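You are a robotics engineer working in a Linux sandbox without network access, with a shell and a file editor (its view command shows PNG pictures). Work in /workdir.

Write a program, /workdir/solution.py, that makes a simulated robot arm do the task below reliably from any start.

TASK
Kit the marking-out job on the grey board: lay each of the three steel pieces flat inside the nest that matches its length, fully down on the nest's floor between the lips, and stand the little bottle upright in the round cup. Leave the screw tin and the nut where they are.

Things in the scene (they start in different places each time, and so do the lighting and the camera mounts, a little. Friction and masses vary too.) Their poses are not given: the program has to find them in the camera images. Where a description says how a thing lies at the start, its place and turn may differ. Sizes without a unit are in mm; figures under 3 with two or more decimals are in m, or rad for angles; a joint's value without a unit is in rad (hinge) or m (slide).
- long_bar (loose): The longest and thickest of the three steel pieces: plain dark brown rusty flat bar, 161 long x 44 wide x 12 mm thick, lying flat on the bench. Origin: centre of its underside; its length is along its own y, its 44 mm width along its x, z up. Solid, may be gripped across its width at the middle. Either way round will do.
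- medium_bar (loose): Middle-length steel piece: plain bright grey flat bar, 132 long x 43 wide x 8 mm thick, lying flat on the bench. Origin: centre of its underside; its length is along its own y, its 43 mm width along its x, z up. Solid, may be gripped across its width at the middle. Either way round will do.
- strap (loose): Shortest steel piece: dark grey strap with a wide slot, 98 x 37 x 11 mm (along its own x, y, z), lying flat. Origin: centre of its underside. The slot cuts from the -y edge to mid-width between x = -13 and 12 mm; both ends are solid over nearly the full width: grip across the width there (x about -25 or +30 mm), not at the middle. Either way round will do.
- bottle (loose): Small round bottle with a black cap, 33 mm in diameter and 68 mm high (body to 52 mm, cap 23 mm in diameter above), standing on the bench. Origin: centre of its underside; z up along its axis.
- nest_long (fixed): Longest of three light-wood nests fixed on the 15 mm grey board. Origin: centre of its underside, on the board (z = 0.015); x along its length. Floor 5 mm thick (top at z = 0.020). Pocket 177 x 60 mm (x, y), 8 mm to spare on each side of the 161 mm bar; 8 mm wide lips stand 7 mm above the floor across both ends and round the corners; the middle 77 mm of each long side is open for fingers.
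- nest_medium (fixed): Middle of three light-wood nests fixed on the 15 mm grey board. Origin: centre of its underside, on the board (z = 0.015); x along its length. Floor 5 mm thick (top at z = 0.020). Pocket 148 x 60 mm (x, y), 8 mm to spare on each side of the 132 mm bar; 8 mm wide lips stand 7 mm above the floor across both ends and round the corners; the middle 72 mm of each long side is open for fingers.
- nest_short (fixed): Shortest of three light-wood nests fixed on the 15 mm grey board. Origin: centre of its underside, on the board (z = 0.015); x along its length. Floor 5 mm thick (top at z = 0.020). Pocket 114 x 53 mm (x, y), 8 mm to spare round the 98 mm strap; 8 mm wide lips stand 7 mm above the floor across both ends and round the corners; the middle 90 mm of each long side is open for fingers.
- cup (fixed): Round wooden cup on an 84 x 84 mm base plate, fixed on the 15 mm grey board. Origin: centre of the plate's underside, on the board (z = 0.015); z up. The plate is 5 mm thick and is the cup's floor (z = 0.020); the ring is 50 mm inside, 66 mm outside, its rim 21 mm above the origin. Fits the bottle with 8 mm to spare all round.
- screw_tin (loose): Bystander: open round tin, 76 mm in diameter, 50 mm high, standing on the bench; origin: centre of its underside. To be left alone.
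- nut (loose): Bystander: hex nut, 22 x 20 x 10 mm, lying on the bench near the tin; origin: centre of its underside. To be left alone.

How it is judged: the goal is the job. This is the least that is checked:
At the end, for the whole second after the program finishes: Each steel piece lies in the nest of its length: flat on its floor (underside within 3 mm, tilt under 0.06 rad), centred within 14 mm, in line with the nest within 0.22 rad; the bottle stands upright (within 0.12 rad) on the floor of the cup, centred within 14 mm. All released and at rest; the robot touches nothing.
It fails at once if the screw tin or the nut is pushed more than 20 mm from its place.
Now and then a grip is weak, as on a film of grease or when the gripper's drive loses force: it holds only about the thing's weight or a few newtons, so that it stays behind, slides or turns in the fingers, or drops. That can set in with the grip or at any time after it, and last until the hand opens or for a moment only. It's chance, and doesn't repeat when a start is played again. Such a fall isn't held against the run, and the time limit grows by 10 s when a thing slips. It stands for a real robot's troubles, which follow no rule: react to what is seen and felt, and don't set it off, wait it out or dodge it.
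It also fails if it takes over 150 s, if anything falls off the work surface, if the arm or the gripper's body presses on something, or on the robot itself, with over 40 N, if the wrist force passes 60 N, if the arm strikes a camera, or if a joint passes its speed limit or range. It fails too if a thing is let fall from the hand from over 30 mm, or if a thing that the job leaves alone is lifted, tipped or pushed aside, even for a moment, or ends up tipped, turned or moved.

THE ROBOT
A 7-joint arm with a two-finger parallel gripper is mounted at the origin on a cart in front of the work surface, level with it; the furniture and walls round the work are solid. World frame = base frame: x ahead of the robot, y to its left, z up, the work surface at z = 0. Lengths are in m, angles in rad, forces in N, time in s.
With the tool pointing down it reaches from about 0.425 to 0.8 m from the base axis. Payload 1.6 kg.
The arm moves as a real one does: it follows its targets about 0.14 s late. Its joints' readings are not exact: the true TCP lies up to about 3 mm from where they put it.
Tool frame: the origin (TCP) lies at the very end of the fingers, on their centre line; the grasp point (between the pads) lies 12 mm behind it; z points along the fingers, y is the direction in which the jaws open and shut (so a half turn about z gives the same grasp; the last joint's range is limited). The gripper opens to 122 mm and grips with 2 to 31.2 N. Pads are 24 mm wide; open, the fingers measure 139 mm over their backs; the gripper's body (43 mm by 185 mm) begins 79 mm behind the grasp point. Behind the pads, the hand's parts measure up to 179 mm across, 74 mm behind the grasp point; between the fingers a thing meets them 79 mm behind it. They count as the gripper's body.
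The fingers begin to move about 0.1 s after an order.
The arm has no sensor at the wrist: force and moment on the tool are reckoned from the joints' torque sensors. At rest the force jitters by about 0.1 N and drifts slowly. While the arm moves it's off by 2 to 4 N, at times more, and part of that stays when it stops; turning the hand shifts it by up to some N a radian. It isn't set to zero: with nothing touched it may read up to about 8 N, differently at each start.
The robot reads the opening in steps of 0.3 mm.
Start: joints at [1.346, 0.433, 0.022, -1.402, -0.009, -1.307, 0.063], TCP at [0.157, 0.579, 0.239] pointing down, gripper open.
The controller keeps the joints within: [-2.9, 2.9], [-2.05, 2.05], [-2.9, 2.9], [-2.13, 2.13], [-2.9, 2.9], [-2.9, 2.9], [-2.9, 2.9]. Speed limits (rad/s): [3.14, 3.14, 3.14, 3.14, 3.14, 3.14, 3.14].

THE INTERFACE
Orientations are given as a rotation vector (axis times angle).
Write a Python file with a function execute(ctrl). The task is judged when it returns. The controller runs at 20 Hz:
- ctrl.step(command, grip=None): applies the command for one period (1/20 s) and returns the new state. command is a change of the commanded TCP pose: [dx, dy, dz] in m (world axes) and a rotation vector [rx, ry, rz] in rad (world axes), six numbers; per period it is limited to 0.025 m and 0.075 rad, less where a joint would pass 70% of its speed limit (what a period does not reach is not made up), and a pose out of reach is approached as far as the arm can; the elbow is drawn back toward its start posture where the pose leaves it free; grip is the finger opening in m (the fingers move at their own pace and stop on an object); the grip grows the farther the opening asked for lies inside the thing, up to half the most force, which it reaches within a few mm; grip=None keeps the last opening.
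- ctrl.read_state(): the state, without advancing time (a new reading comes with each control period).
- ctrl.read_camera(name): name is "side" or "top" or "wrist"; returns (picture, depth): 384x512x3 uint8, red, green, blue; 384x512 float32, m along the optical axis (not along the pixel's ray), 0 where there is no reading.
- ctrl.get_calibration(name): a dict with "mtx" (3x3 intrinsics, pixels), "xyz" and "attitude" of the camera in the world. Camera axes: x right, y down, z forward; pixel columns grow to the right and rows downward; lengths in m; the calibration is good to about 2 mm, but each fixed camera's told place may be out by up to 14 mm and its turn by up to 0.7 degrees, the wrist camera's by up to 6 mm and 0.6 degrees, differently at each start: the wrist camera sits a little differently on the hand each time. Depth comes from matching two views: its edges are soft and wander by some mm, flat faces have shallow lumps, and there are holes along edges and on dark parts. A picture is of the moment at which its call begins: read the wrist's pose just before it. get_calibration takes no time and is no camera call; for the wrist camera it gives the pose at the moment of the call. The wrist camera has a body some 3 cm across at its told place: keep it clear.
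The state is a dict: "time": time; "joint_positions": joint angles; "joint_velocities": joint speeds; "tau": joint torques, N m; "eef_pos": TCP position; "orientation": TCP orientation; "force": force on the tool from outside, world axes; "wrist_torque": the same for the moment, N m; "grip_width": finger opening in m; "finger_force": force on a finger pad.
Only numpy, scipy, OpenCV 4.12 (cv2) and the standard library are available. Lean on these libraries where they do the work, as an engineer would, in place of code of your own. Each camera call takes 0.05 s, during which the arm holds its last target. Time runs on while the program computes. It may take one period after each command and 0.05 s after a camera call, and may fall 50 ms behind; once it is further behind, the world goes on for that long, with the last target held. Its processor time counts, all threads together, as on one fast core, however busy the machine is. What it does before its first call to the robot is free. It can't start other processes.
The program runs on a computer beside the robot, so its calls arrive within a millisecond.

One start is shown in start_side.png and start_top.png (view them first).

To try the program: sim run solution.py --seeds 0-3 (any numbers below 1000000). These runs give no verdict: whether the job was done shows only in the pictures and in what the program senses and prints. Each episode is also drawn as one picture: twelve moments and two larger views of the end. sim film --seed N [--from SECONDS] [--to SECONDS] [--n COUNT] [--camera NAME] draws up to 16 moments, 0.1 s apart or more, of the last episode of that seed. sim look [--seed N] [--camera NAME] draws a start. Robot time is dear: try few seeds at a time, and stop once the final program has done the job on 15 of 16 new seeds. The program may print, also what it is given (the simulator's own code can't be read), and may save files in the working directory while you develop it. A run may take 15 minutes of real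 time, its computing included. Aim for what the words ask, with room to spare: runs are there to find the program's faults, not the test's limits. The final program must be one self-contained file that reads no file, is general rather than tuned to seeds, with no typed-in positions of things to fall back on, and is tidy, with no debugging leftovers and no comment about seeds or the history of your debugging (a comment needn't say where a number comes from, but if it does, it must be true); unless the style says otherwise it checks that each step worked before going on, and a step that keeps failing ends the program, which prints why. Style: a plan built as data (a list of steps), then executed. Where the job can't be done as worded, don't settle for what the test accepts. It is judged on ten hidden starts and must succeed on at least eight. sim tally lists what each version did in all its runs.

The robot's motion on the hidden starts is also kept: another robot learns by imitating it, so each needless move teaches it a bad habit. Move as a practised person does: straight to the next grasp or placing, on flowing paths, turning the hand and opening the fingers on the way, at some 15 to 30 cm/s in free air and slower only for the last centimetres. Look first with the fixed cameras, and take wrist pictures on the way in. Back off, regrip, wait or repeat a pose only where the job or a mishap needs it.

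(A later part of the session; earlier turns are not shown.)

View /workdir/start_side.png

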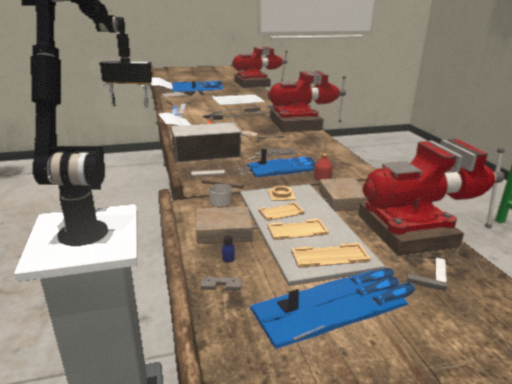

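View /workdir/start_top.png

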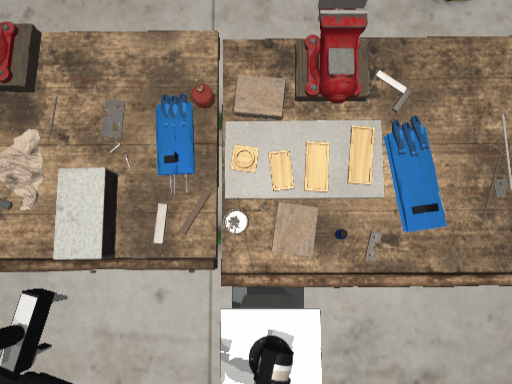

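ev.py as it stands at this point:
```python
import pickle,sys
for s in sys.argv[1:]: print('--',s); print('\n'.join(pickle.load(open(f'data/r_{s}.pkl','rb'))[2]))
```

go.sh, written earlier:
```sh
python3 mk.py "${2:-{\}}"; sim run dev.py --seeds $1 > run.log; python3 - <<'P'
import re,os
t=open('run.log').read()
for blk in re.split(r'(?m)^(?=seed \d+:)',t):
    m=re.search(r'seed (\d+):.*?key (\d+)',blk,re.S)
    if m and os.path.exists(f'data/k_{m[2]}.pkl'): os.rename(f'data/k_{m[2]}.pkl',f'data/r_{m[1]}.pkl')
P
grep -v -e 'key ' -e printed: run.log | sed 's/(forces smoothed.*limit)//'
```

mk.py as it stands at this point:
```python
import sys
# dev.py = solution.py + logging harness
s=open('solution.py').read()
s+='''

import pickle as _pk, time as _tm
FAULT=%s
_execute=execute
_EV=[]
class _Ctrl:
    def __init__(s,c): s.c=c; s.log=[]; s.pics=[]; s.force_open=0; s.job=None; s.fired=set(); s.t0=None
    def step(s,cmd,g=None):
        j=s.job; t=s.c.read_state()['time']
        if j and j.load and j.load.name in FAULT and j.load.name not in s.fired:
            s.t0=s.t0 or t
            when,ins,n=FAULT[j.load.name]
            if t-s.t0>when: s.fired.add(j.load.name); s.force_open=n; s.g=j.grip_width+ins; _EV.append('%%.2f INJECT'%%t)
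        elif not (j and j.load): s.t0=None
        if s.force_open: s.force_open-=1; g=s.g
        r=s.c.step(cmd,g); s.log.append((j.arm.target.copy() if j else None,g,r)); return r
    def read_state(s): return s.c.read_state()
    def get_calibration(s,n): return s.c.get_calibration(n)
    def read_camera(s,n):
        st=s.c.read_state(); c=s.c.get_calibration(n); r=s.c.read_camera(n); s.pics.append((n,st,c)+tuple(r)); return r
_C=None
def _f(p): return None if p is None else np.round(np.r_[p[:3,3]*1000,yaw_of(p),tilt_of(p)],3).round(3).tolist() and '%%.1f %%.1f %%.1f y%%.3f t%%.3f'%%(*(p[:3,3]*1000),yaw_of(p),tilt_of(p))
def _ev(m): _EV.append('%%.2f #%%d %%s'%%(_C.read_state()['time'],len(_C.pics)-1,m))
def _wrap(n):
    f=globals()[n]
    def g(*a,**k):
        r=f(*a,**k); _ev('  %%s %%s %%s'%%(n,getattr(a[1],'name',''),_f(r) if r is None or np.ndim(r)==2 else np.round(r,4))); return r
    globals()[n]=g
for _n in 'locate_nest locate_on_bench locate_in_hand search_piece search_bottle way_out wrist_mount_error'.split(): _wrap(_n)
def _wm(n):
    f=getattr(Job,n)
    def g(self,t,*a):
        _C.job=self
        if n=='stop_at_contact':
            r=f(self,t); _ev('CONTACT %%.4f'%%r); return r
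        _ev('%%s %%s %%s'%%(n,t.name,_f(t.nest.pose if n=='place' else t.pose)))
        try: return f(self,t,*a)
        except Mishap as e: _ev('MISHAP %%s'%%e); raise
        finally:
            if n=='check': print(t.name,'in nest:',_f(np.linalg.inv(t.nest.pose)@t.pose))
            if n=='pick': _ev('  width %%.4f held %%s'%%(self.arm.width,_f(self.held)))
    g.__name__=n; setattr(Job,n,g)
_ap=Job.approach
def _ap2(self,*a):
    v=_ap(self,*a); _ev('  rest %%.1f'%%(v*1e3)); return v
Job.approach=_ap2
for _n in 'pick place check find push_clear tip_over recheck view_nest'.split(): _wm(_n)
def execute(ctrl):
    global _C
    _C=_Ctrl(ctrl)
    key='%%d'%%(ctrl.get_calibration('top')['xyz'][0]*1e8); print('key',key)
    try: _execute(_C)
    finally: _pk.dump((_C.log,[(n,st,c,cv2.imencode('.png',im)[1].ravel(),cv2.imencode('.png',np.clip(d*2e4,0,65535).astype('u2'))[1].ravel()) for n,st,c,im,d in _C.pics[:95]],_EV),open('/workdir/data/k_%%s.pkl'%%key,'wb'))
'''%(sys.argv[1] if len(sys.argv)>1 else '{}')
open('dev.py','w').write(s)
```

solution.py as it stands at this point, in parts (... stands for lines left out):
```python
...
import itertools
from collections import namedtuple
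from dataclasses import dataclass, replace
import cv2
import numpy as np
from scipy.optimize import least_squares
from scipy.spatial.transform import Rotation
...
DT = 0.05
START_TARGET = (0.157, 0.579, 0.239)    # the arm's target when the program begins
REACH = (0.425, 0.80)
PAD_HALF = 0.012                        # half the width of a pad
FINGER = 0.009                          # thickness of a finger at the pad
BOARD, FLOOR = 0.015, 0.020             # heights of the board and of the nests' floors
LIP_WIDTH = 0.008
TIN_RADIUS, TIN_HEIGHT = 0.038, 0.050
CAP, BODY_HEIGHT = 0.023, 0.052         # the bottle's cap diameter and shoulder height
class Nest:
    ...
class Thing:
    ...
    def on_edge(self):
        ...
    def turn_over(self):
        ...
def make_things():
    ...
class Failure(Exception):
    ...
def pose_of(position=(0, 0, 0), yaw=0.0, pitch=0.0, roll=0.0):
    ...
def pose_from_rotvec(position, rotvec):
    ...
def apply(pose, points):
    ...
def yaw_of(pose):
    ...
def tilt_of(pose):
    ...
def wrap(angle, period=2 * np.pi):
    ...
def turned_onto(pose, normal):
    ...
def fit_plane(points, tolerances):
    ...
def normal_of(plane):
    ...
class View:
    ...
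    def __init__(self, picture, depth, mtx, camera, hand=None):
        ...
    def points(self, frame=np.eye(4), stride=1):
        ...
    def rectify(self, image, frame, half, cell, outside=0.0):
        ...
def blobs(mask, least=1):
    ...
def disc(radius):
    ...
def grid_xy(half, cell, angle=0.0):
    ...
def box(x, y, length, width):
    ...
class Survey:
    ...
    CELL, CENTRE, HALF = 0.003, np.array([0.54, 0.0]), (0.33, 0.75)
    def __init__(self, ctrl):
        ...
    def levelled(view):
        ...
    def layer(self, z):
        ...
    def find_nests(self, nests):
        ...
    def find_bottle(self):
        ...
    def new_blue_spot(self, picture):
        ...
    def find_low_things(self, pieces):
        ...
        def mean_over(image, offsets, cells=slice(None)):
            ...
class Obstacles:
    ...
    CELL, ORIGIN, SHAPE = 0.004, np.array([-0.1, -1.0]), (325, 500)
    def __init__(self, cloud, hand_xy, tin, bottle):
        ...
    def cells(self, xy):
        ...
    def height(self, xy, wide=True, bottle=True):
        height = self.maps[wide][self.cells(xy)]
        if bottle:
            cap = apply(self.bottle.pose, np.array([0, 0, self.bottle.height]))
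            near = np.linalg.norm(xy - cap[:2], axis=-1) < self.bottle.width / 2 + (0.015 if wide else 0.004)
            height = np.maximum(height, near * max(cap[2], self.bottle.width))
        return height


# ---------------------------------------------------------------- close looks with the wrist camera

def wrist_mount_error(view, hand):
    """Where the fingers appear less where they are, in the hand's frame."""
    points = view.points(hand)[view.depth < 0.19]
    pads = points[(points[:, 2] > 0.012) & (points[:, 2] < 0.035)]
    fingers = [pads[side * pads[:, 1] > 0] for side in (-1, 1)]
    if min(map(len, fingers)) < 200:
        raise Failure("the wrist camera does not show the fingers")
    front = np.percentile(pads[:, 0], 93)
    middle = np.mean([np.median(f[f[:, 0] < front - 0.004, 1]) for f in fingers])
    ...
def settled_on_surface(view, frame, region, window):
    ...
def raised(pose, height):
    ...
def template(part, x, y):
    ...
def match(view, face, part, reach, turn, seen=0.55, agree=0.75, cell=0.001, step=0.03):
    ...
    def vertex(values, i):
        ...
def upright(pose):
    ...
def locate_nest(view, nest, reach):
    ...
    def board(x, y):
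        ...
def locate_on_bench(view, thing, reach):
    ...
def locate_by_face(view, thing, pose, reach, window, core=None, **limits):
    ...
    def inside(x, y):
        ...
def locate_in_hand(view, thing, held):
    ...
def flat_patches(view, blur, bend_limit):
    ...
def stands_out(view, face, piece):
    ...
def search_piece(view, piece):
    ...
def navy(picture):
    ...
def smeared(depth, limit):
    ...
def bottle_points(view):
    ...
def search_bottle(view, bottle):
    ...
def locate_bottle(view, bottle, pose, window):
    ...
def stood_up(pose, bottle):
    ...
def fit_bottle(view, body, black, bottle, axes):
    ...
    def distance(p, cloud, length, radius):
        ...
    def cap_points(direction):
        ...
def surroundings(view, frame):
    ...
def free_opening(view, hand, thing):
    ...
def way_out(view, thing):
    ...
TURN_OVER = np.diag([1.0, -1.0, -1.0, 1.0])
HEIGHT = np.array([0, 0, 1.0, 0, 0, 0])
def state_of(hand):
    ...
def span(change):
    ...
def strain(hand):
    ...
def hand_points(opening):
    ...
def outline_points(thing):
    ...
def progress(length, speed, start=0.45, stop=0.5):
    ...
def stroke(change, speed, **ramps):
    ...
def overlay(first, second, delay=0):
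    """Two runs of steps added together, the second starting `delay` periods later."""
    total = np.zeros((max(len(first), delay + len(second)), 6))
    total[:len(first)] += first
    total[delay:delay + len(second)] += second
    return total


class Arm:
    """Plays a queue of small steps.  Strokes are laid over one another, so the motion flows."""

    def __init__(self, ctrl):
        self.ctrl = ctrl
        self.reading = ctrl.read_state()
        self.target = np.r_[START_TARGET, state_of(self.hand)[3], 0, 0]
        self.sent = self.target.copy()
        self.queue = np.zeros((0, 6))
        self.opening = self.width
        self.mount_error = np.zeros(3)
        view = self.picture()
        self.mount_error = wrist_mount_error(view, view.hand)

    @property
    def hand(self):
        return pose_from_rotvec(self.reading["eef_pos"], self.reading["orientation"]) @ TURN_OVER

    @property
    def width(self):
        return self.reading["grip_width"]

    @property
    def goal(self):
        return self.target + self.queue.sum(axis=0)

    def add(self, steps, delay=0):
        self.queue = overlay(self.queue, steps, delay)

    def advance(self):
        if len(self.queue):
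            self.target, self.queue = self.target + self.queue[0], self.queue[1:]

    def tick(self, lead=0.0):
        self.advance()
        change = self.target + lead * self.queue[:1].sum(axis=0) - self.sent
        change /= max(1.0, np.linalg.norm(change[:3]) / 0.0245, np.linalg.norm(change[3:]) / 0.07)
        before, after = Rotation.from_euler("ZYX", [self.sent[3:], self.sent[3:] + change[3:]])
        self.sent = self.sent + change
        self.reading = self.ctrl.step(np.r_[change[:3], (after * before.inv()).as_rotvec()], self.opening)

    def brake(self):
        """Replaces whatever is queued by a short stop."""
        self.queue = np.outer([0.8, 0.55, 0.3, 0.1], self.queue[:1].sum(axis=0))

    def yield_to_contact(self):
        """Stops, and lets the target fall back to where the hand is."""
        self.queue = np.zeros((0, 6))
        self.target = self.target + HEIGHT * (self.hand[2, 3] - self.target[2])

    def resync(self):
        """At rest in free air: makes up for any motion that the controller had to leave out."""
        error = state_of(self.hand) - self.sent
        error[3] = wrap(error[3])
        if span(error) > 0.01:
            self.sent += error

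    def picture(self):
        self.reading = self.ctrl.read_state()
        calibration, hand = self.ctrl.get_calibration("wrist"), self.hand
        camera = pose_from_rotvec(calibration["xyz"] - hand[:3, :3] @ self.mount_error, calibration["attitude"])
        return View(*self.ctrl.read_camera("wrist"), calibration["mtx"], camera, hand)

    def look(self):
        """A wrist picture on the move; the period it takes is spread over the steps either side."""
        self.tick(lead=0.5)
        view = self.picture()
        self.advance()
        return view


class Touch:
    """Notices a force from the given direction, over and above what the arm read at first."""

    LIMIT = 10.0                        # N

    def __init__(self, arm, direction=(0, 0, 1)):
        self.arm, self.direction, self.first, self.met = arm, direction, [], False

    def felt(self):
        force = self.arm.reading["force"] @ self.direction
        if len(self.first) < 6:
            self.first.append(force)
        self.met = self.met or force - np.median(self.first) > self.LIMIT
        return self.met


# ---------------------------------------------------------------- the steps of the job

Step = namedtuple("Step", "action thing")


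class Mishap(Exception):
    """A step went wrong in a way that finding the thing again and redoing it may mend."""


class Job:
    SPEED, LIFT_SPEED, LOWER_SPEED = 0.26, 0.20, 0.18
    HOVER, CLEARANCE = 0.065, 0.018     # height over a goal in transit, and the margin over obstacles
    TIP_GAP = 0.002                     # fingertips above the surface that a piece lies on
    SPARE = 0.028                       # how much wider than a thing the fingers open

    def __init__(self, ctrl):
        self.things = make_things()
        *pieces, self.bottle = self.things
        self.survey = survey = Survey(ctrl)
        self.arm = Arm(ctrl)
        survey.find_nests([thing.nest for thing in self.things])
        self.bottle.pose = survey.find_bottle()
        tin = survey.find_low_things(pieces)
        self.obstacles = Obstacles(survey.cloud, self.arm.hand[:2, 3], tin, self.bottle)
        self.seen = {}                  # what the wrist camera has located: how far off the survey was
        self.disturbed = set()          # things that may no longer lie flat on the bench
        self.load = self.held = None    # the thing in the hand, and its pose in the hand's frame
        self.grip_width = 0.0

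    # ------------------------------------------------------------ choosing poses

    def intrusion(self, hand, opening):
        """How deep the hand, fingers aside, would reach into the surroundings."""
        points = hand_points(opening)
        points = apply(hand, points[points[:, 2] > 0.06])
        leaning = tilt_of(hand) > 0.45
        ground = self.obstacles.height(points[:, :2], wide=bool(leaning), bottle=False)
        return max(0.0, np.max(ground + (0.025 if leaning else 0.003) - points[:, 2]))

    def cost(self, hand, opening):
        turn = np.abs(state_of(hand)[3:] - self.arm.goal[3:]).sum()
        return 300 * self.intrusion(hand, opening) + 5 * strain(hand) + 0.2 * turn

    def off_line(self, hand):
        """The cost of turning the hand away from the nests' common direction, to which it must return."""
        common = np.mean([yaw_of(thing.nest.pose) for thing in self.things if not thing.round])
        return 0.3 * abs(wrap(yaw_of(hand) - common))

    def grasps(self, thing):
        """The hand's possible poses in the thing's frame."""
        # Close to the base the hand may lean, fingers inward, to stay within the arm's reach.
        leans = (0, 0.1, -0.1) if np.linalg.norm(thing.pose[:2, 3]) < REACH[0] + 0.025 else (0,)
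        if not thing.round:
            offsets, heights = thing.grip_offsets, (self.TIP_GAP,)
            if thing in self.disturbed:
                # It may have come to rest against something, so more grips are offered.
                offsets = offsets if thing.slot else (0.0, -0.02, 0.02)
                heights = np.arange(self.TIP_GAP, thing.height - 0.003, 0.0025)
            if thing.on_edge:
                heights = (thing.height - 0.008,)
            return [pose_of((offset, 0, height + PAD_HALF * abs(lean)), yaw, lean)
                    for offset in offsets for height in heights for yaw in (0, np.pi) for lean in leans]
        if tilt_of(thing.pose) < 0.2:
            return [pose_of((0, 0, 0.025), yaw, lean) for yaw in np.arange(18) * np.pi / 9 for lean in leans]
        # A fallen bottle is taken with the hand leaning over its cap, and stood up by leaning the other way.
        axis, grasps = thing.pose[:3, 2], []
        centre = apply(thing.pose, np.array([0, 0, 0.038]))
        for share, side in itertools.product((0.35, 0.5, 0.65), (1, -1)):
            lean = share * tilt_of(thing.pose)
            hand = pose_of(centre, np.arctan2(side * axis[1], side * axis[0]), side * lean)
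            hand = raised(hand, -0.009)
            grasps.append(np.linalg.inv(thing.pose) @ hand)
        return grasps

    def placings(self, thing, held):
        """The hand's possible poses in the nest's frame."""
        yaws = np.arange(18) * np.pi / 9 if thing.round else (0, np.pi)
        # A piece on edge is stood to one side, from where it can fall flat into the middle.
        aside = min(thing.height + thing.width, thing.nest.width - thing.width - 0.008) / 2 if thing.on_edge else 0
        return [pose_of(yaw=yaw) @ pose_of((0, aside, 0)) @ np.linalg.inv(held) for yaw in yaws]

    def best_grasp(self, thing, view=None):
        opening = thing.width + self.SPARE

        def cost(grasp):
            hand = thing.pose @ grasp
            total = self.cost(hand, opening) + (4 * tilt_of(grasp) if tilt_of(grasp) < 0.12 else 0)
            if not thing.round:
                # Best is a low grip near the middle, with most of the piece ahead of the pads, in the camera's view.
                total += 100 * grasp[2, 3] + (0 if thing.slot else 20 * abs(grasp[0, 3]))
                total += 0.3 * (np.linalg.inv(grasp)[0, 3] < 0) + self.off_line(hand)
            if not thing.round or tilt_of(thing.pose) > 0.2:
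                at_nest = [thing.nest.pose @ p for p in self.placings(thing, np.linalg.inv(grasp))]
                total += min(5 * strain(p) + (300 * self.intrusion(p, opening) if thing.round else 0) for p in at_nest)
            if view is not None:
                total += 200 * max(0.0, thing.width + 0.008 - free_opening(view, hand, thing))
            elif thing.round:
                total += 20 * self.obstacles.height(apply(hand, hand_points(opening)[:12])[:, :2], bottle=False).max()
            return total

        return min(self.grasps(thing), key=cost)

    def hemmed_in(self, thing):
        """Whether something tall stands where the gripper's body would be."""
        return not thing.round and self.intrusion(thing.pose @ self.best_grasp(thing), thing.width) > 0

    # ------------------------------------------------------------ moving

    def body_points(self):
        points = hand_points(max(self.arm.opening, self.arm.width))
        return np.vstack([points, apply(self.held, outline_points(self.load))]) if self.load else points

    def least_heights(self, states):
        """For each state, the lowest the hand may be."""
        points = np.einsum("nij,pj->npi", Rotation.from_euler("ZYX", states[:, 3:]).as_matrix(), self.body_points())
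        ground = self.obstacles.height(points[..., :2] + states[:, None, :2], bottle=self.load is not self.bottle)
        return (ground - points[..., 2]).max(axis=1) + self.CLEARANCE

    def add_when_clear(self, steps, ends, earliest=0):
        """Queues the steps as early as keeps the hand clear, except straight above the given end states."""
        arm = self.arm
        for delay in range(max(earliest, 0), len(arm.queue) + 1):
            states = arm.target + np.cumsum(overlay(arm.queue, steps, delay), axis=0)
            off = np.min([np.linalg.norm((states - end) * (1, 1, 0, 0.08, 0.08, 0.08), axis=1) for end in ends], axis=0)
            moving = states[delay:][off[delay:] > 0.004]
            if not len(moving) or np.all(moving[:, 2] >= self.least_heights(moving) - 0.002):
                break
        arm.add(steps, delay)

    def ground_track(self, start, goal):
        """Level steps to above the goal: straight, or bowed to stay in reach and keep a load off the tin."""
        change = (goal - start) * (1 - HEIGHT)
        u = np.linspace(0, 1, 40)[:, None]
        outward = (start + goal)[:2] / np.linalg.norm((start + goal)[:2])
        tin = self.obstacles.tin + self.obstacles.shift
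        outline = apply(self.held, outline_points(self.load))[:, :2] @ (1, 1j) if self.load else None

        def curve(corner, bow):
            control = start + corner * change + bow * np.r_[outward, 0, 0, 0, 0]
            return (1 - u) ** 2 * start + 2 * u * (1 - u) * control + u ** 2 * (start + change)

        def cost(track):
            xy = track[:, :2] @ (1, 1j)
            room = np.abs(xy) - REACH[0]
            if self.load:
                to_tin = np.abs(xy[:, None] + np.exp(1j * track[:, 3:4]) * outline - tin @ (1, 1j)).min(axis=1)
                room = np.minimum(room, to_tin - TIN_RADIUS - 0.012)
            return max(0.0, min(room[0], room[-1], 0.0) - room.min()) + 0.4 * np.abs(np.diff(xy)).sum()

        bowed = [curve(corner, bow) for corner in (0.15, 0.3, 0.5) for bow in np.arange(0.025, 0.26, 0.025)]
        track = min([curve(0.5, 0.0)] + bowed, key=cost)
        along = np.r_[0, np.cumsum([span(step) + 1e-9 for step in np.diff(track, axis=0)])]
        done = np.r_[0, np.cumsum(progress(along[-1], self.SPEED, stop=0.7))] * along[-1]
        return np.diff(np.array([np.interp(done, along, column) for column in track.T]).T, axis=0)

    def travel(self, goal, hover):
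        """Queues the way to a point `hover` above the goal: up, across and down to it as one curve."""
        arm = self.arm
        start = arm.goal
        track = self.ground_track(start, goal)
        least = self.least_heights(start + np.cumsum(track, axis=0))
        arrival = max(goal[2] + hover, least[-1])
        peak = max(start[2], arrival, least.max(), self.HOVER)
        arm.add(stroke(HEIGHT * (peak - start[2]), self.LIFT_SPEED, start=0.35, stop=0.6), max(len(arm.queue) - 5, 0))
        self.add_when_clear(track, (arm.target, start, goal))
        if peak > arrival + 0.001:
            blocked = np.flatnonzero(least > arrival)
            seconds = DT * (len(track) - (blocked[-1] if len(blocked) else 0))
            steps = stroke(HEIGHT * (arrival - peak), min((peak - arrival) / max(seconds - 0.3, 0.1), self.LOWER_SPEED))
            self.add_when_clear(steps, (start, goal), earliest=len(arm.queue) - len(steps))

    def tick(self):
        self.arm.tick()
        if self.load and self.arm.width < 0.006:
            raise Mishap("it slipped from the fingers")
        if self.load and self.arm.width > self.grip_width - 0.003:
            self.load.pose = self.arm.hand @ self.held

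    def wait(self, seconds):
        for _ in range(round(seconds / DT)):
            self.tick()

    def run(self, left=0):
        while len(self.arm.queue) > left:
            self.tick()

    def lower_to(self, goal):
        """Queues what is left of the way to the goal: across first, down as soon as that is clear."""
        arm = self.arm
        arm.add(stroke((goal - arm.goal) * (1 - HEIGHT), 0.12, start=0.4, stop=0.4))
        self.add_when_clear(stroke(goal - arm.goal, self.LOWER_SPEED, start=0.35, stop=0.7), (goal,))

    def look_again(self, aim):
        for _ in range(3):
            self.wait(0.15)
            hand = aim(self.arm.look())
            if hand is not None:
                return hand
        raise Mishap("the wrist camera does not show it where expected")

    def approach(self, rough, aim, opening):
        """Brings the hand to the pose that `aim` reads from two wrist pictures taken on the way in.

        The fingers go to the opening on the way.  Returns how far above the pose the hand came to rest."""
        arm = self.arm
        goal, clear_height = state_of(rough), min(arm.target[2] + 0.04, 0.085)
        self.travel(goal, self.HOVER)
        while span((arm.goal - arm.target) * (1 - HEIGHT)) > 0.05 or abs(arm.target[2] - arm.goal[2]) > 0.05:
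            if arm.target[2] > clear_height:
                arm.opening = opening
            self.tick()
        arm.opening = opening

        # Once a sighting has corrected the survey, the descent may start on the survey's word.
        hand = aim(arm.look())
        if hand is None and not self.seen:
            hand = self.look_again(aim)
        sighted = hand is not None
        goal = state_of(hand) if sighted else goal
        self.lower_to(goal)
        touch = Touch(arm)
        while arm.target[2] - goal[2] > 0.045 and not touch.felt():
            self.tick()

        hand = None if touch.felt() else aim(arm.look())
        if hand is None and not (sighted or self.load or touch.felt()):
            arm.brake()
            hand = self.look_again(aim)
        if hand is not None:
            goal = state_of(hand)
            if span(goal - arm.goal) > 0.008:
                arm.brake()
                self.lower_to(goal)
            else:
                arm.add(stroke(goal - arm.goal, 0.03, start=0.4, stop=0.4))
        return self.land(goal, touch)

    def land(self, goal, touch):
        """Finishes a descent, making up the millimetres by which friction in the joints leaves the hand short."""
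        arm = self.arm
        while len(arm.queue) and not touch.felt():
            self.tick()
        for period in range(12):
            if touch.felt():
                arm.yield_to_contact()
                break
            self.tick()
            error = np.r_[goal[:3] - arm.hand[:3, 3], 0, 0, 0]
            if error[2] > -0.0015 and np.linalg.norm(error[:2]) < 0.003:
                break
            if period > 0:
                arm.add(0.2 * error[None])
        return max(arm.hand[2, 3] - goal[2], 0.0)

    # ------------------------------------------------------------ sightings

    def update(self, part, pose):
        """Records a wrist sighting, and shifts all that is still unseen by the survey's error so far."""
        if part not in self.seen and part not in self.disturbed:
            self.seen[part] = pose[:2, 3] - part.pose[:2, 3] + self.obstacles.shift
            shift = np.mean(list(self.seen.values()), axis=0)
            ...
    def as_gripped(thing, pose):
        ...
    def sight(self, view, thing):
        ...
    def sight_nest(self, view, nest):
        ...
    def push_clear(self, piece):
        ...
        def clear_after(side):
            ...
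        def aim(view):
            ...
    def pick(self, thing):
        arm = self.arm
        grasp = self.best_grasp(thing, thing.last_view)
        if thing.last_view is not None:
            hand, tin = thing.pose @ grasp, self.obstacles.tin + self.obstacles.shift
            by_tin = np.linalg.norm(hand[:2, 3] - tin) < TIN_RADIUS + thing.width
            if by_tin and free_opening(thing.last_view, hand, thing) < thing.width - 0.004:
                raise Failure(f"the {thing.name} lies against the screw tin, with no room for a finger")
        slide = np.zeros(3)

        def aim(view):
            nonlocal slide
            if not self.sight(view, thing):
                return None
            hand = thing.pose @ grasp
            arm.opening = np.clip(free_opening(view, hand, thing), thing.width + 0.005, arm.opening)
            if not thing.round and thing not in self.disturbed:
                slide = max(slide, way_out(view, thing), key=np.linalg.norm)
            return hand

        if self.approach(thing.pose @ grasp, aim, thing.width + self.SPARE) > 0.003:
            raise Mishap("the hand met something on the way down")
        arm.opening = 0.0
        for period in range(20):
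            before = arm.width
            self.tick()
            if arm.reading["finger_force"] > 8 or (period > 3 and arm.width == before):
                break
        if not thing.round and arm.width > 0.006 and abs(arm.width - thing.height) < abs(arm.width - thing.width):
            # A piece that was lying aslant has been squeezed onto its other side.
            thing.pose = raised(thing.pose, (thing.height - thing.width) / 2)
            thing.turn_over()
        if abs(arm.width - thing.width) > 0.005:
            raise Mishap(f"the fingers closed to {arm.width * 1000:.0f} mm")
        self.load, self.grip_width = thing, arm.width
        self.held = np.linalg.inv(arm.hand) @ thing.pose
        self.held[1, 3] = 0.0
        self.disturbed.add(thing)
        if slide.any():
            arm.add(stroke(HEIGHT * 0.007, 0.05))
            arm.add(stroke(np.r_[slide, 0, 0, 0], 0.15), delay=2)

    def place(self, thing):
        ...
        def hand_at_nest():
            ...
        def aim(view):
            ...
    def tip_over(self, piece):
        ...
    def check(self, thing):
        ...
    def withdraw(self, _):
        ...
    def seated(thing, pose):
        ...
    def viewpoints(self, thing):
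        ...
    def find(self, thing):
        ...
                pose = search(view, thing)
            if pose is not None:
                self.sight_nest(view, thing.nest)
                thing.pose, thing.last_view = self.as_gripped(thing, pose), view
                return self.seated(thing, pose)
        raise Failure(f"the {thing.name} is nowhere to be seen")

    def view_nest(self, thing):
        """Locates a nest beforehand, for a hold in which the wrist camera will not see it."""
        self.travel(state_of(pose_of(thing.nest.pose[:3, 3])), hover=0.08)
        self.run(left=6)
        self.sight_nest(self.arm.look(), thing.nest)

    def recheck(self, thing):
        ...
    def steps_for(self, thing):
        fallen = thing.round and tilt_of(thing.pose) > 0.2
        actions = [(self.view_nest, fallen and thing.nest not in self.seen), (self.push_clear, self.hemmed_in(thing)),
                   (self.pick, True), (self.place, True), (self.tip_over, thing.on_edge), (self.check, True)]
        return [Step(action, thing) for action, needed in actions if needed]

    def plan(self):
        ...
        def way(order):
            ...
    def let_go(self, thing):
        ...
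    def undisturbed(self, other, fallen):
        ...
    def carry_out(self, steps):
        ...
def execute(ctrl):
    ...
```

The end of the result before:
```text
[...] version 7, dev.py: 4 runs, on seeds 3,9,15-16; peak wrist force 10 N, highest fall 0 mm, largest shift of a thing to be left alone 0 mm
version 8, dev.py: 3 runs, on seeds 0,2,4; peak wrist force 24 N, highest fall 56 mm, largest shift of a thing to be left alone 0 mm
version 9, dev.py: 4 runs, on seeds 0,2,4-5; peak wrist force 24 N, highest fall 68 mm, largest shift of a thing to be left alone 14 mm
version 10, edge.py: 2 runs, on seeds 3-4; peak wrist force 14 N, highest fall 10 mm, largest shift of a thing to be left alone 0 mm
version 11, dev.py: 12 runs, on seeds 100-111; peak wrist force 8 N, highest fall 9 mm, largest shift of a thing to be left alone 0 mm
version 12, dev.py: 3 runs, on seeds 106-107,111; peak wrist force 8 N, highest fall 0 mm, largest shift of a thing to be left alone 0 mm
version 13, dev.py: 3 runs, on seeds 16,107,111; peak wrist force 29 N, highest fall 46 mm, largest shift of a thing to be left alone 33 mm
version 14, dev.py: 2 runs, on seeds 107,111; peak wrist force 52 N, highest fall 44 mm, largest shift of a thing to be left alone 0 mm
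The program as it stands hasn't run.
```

```bash
cd /workdir && cp solution.py sol_bak.py && cat ed.py && cat > e9.py <<'E'
s=open('solution.py').read()
def rep(a,b):
    global s
    assert s.count(a)==1,(s.count(a),a)
    s=s.replace(a,b)
rep("    SPEED, LIFT_SPEED, LOWER_SPEED = 0.26, 0.20, 0.18\n","    SPEED, LIFT_SPEED, LOWER_SPEED, WARY_SPEED = 0.26, 0.20, 0.18, 0.06\n")
rep('''    def lower_to(self, goal):''','''    def lower_to(self, goal, speed):''')
rep("stroke(goal - arm.goal, self.LOWER_SPEED, start=0.35, stop=0.7)","stroke(goal - arm.goal, speed, start=0.35, stop=0.7)")
rep("    def approach(self, rough, aim, opening):","    def approach(self, rough, aim, opening, speed=LOWER_SPEED):")
s=s.replace("self.lower_to(goal)\n","self.lower_to(goal, speed)\n")
rep('''    # ------------------------------------------------------------ moving
''','''    def finger_room(self, thing):
        """By how much the fingers can open wider than a thing found after a mishap."""
        view = thing.last_view
        if view is None:
            return self.SPARE
        return free_opening(view, thing.pose @ self.best_grasp(thing, view), thing) - thing.width

    # ------------------------------------------------------------ moving
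''')
rep('''        grasp = self.best_grasp(thing, thing.last_view)
        if thing.last_view is not None:
            hand, tin = thing.pose @ grasp, self.obstacles.tin + self.obstacles.shift
            by_tin = np.linalg.norm(hand[:2, 3] - tin) < TIN_RADIUS + thing.width
            if by_tin and free_opening(thing.last_view, hand, thing) < thing.width - 0.004:
                raise Failure(f"the {thing.name} lies against the screw tin, with no room for a finger")
        slide = np.zeros(3)
''','''        grasp, room = self.best_grasp(thing, thing.last_view), self.finger_room(thing)
        to_tin = np.linalg.norm((thing.pose @ grasp)[:2, 3] - self.obstacles.tin - self.obstacles.shift)
        if room < -0.004 and to_tin < TIN_RADIUS + thing.width:
            raise Failure(f"the {thing.name} lies against the screw tin, with no room for a finger")
        speed = self.LOWER_SPEED if room > 0.008 else self.WARY_SPEED
        slide = np.zeros(3)
''')
rep('''aim, thing.width + self.SPARE) > 0.003:
            raise Mishap("the hand met something on the way down")
        arm.opening = 0.0
        for period in range(20):
            before = arm.width
            self.tick()
            if arm.reading["finger_force"] > 8 or (period > 3 and arm.width == before):
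                break
''','''aim, thing.width + self.SPARE, speed) > 0.003:
            raise Mishap("the hand met something on the way down")
        self.close_fingers()
''')
rep('''    # ------------------------------------------------------------ sightings
''','''    def close_fingers(self):
        arm = self.arm
        arm.opening = 0.0
        for period in range(20):
            before = arm.width
            self.tick()
            if arm.reading["finger_force"] > 8 or (period > 3 and arm.width == before):
                break

    # ------------------------------------------------------------ sightings
''')
rep('''    def view_nest(self, thing):''','''    def draw_clear(self, bottle):
        """Takes a fallen bottle by its ends and lays it a little way off from what it has rolled against."""
        arm, axis = self.arm, bottle.pose[:3, 2]
        tips = raised(bottle.pose, bottle.height / 2)[:3, 3] - (0, 0, 0.004)
        hand = min((pose_of(tips, np.arctan2(axis[1], axis[0]) + side * np.pi / 2) for side in (-1, 1)),
                   key=lambda h: self.cost(h, bottle.height))
        room = free_opening(bottle.last_view, hand, replace(bottle, width=bottle.height))
        if room < bottle.height:
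            raise Failure(f"the {bottle.name} lies in a corner, with no room for a finger")
        opening = np.clip(room, bottle.height + 0.006, bottle.height + 0.016)
        if self.approach(hand, lambda view: hand, opening, self.WARY_SPEED) > 0.003:
            raise Mishap("the hand met something on the way down")
        self.close_fingers()
        if abs(arm.width - bottle.height) > 0.005:
            raise Mishap(f"the fingers closed to {arm.width * 1000:.0f} mm")
        away = min(hand[:3, 0], -hand[:3, 0], key=lambda way: self.obstacles.height(
            tips[:2] + np.outer((0.025, 0.035, 0.045), way[:2]), wide=False, bottle=False).sum())
        arm.add(stroke(np.r_[0.02 * away, 0, 0, 0], 0.06))
        self.run()
        self.wait(0.2)
        bottle.pose[:3, 3] += 0.02 * away
        arm.opening = opening
        self.wait(0.25)

    def view_nest(self, thing):''')
rep('''        actions = [(self.view_nest, fallen and thing.nest not in self.seen), (self.push_clear, self.hemmed_in(thing)),
''','''        jammed = fallen and self.finger_room(thing) < 0.002
        actions = [(self.draw_clear, jammed), (self.find, jammed),
                   (self.view_nest, fallen and thing.nest not in self.seen), (self.push_clear, self.hemmed_in(thing)),
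''')
open('solution.py','w').write(s)
E
python3 e9.py && sed -i "s/'pick place check find/'pick draw_clear place check find/" mk.py && bash go.sh 107,16 "{'bottle':(0.9,.0007,3)}" 2>&1 | tail -40
```

```text
s=open('solution.py').read()
def between(a,b,new):
    global s
    i=s.index(a); j=s.index(b,i); s=s[:i]+new+s[j:]
def rep(a,b):
    global s
    assert a in s,a
    s=s.replace(a,b)
def save(): open('solution.py','w').write(s)
seed 107: ran (43.24 s, 0.74 s of it while the program computed)
  peaks : {'wrist_N': 10.94, 'joint_speed': 0.32}
    strap in nest: 0.1 0.5 -0.0 y-0.015 t0.009
    long bar in nest: 1.2 -0.3 0.1 y0.016 t0.008
    medium bar in nest: 0.4 0.5 0.0 y0.015 t0.011
    place bottle: it slipped from the fingers
    bottle in nest: 0.4 3.1 0.5 y-2.089 t0.000
    Done: all three pieces lie in their nests and the bottle stands in the cup.
seed 16: ran (35.88 s, 1.07 s of it while the program computed)
  peaks : {'wrist_N': 36.03, 'joint_speed': 0.41}
    medium bar in nest: -0.3 0.8 0.1 y0.003 t0.005
    strap in nest: 0.3 0.3 0.1 y0.011 t0.005
    place bottle: it slipped from the fingers
    pick bottle: the hand met something on the way down
    Stopped: the bottle lies against the screw tin, with no room for a finger
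seed 16 drawn, picture: /workdir/pics/film_77_16.png
seed 107 drawn, picture: /workdir/pics/film_77_107.png
2 run
```

```bash
cd /workdir && python3 ev.py 107 | tail -28; python3 ev.py 16 | tail -28; sim tally | tail -3
```

View /workdir/pics/film_77_16.png

```text
20.46 #21   width 0.0325 held 0.2 0.0 -24.6 y-0.351 t0.000
20.46 #21 place bottle 693.3 -43.7 20.0 y0.165 t0.000
21.41 INJECT
21.86 #21 MISHAP it slipped from the fingers
21.86 #21 find bottle 595.1 121.3 87.5 y-0.080 t0.005
23.36 #22   search_bottle bottle 729.0 222.5 37.3 y2.530 t2.064
23.56 #23   search_bottle bottle 729.4 224.1 36.0 y2.711 t2.039
23.76 #24   search_bottle bottle 728.6 222.9 36.3 y2.593 t2.059
23.76 #24   locate_nest cup None
23.87 #24 draw_clear bottle 728.6 222.9 36.3 y2.593 t2.059
26.87 #26   rest 0.0
28.32 #26 find bottle 725.1 203.2 36.3 y2.593 t2.059
29.87 #27   search_bottle bottle 731.8 204.4 18.0 y1.369 t1.597
30.07 #28   search_bottle bottle 731.7 204.3 17.9 y1.354 t1.591
30.07 #28   locate_nest cup None
30.07 #28 view_nest bottle 731.7 204.3 17.9 y1.354 t1.591
31.97 #29   locate_nest cup 695.8 -43.3 21.1 y0.165 t0.000
31.97 #29 pick bottle 731.7 204.3 17.9 y1.354 t1.591
36.03 #31   rest 0.2
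36.23 #31   width 0.0322 held -34.6 0.0 -9.8 y-2.621 t1.036
36.23 #31 place bottle 695.8 -43.3 21.1 y0.165 t0.000
39.58 #32   locate_nest cup None
39.58 #32   locate_in_hand bottle -36.9 0.0 -8.0 y-2.621 t1.036
39.98 #33   locate_nest cup None
39.98 #33   locate_in_hand bottle -36.9 0.0 -7.9 y-2.621 t1.036
40.53 #33   rest 0.5
40.68 #33 check bottle 696.2 -40.9 21.6 y-1.924 t0.004
40.78 #34   locate_nest cup None
15.71 #16   locate_on_bench bottle 381.7 232.5 1.8 y0.000 t0.000
16.26 #16   rest 0.8
16.56 #16   width 0.0322 held -0.0 0.0 -24.6 y-0.002 t0.000
16.56 #16 place bottle 643.2 -72.6 20.0 y-1.406 t0.000
17.46 INJECT
17.91 #16 MISHAP it slipped from the fingers
17.91 #16 find bottle 520.4 136.3 84.5 y0.002 t0.002
19.36 #17   search_bottle bottle 500.6 123.1 34.4 y1.099 t1.955
19.56 #18   search_bottle bottle 500.5 123.7 34.1 y1.112 t1.947
19.56 #18   locate_nest cup None
19.62 #18 view_nest bottle 500.5 123.7 34.1 y1.112 t1.947
21.17 #19   locate_nest cup 645.4 -72.7 22.3 y-1.406 t0.000
21.17 #19 pick bottle 500.5 123.7 34.1 y1.112 t1.947
24.69 #21   rest 43.3
24.69 #21 MISHAP the hand met something on the way down
24.69 #21   width 0.0380 held -0.0 0.0 -24.6 y-0.002 t0.000
24.69 #21 find bottle 500.5 123.7 34.1 y1.112 t1.947
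26.59 #22   search_bottle bottle 490.3 109.7 18.4 y0.271 t1.608
26.79 #23   search_bottle bottle 490.9 109.7 18.6 y0.294 t1.612
26.79 #23   locate_nest cup None
26.79 #23 draw_clear bottle 490.9 109.7 18.6 y0.294 t1.612
30.84 #25   rest 1.4
32.29 #25 find bottle 510.1 115.3 18.6 y0.294 t1.612
33.89 #26   search_bottle bottle 489.2 107.0 18.6 y0.301 t1.603
34.09 #27   search_bottle bottle 489.2 107.0 18.7 y0.304 t1.608
34.09 #27   locate_nest cup None
34.09 #27 pick bottle 489.2 107.0 18.7 y0.304 t1.608
34.19 #27   width 0.0998 held -0.0 0.0 -24.6 y-0.002 t0.000
version 14, dev.py: 2 runs, on seeds 107,111; peak wrist force 52 N, highest fall 44 mm, largest shift of a thing to be left alone 0 mm
version 15, dev.py: 2 runs, on seeds 16,107; peak wrist force 36 N, highest fall 45 mm, largest shift of a thing to be left alone 9 mm
The program as it stands hasn't run.
```

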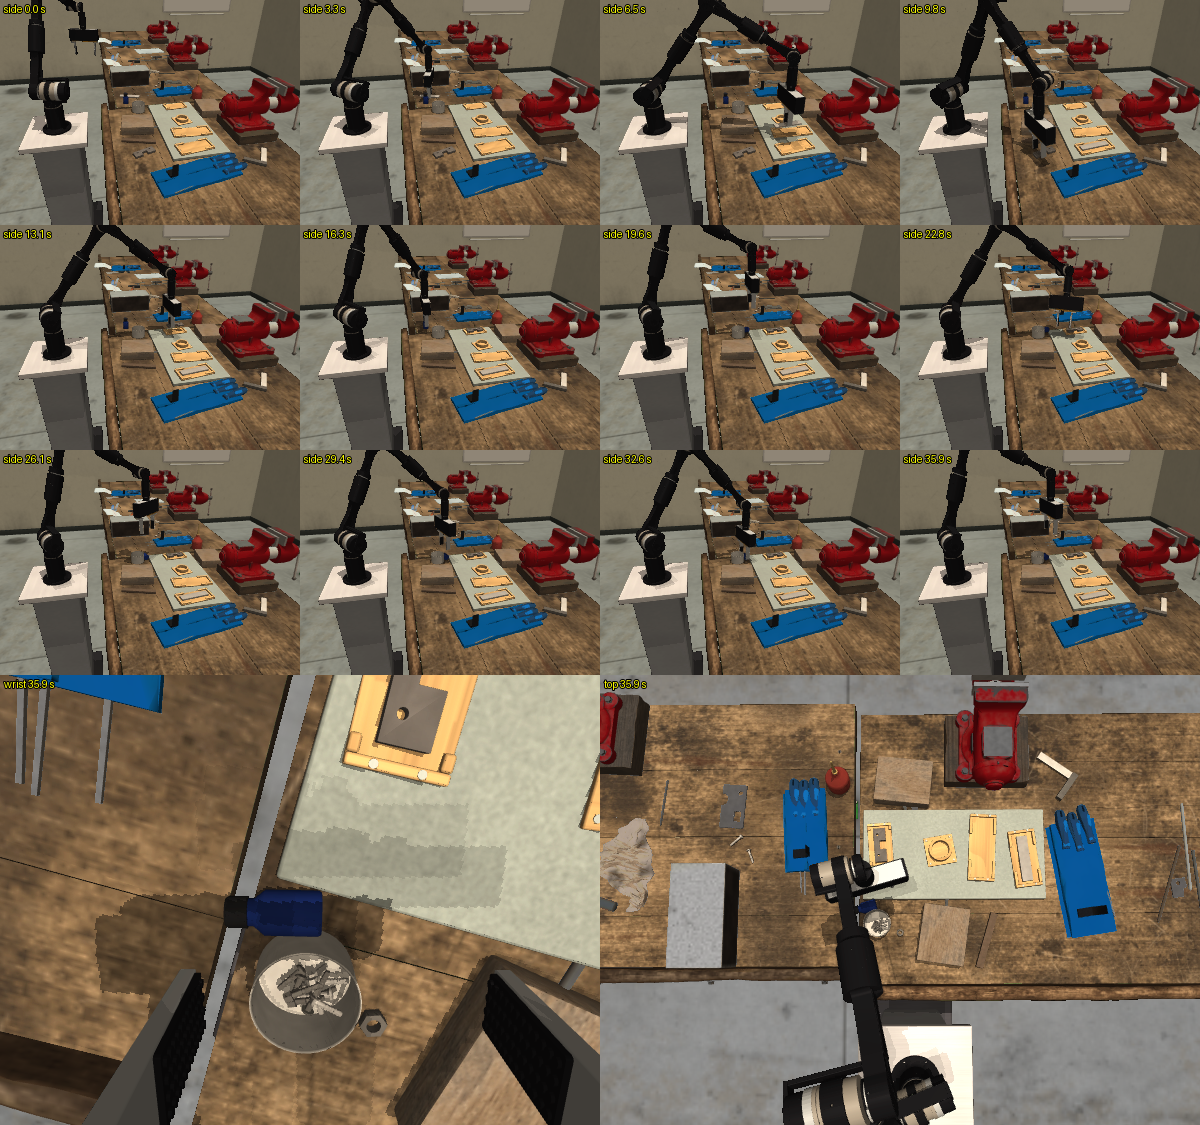

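```bash
cd /workdir && cat > e10.py <<'E'
from ed import *
import ed
between('''        away = min(hand[:3, 0], -hand[:3, 0]''','''    def view_nest(self, thing):''','''        self.load, self.grip_width, self.held = bottle, arm.width, np.linalg.inv(arm.hand) @ bottle.pose
        hand[:3, 3] = self.obstacles.free_spot(tips[:2]) + (0, 0, bottle.width / 2 - 0.004)
        self.approach(hand, lambda view: hand, 0.0, self.WARY_SPEED)
        self.load, arm.opening = None, opening
        self.wait(0.25)

''')
rep('and lays it a little way off from what it has rolled against.','and lays it down clear of what it has rolled against.')
rep('''        return height


# ---------------------------------------------------------------- close looks''','''        return height

    def free_spot(self, near):
        """A point close by, well within reach, with level ground all round it."""
        spots = near + np.dstack(grid_xy((0.2, 0.2), 0.02)).reshape(-1, 2)
        spots = spots[np.abs(np.linalg.norm(spots, axis=1) - np.mean(REACH)) < 0.12]
        spots = spots[np.linalg.norm(spots - self.tin - self.shift, axis=1) > TIN_RADIUS + 0.08]
        patch = np.dstack(grid_xy((0.04, 0.04), 0.01)).reshape(-1, 2)
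        ground = self.height(spots[:, None] + patch, wide=False, bottle=False)
        best = np.argmin(np.ptp(ground, axis=1) + 0.2 * ground.max(axis=1) + 0.03 * np.linalg.norm(spots - near, axis=1))
        return np.r_[spots[best], np.median(ground[best])]


# ---------------------------------------------------------------- close looks''')
rep('''        best = np.argmin(np.ptp(ground, axis=1) + 0.2 * ground.max(axis=1) + 0.03 * np.linalg.norm(spots - near, axis=1))
''','''        uneven = np.ptp(ground, axis=1) + 0.2 * ground.max(axis=1)
        best = np.argmin(uneven + 0.03 * np.linalg.norm(spots - near, axis=1))
''')
rep('''        jammed = fallen and self.finger_room(thing) < 0.002
''','''        jammed = fallen and (self.finger_room(thing) < 0.002 or self.gap_to_tin(thing) < 0.03)
''')
rep('''        to_tin = np.linalg.norm((thing.pose @ grasp)[:2, 3] - self.obstacles.tin - self.obstacles.shift)
        if room < -0.004 and to_tin < TIN_RADIUS + thing.width:
''','''        if room < -0.004 and self.gap_to_tin(thing) < 0.015:
''')
rep('''    # ------------------------------------------------------------ moving
''','''    def gap_to_tin(self, thing):
        middle = raised(thing.pose, thing.height / 2)[:2, 3]
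        return np.linalg.norm(middle - self.obstacles.tin - self.obstacles.shift) - TIN_RADIUS - thing.width / 2

    # ------------------------------------------------------------ moving
''')
save()
E
python3 e10.py && bash go.sh 16,5 "{'bottle':(0.9,.0007,3)}" 2>&1 | tail -40; python3 ev.py 16 | tail -24; sim tally | tail -2
```

```text
seed 16: ran (51.52 s, 0.67 s of it while the program computed)
  peaks : {'wrist_N': 16.6, 'joint_speed': 0.47}
    medium bar in nest: 0.9 -0.9 0.1 y0.000 t0.002
    strap in nest: 0.2 0.3 0.1 y0.007 t0.007
    place bottle: it slipped from the fingers
    draw_clear bottle: the fingers closed to 55 mm
    bottle in nest: -1.0 0.7 0.3 y0.001 t0.000
    long bar in nest: 0.6 -1.8 0.1 y0.011 t0.008
    Done: all three pieces lie in their nests and the bottle stands in the cup.
seed 5: ran (45.83 s, 0.68 s of it while the program computed)
  peaks : {'wrist_N': 7.95, 'joint_speed': 0.52}
    place bottle: it slipped from the fingers
    bottle in nest: 0.7 1.3 0.6 y-2.093 t0.000
    long bar in nest: 0.0 -1.7 0.0 y0.003 t0.003
    medium bar in nest: 0.7 -0.6 -0.0 y0.010 t0.003
    strap in nest: -0.3 0.4 -0.0 y0.010 t0.002
    Done: all three pieces lie in their nests and the bottle stands in the cup.
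seed 5 drawn, picture: /workdir/pics/film_79_5.png
seed 16 drawn, picture: /workdir/pics/film_79_16.png
2 run
37.91 #37   width 0.0322 held -33.1 0.0 -10.0 y-2.276 t1.038
37.91 #37 place bottle 645.4 -72.8 22.2 y-1.406 t0.000
41.01 #38   locate_nest cup None
41.01 #38   locate_in_hand bottle -33.8 0.0 -6.0 y-2.276 t1.038
41.41 #39   locate_nest cup None
41.41 #39   locate_in_hand bottle -34.2 0.0 -6.1 y-2.276 t1.038
41.96 #39   rest 0.8
42.11 #39 check bottle 645.6 -72.5 23.0 y-1.405 t0.002
42.21 #40   locate_nest cup None
42.21 #40 pick long bar 387.1 -203.1 0.0 y-0.349 t0.000
45.06 #41   locate_on_bench long bar 388.3 -202.9 1.6 y-0.298 t0.000
45.06 #41   way_out long bar [0. 0. 0.]
45.46 #42   locate_on_bench long bar 388.1 -202.9 1.7 y-0.294 t0.000
45.46 #42   way_out long bar [0. 0. 0.]
46.01 #42   rest 0.8
46.31 #42   width 0.0198 held -0.1 0.0 -1.7 y-0.001 t0.001
46.31 #42 place long bar 651.9 -193.1 20.0 y-0.054 t0.000
47.71 #43   locate_nest long nest None
47.71 #43   locate_in_hand long bar 1.4 0.0 -1.5 y-0.001 t0.001
48.11 #44   locate_nest long nest 652.4 -193.2 22.5 y-0.055 t0.000
48.11 #44   locate_in_hand long bar 0.8 0.0 -1.5 y-0.001 t0.001
48.66 #44   rest 1.1
48.81 #44 check long bar 653.0 -195.1 23.6 y-0.055 t0.003
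48.91 #45   locate_nest long nest 652.6 -193.1 22.7 y-0.063 t0.000
version 16, dev.py: 2 runs, on seeds 5,16; peak wrist force 17 N, highest fall 48 mm, largest shift of a thing to be left alone 12 mm
The program as it stands hasn't run.
```

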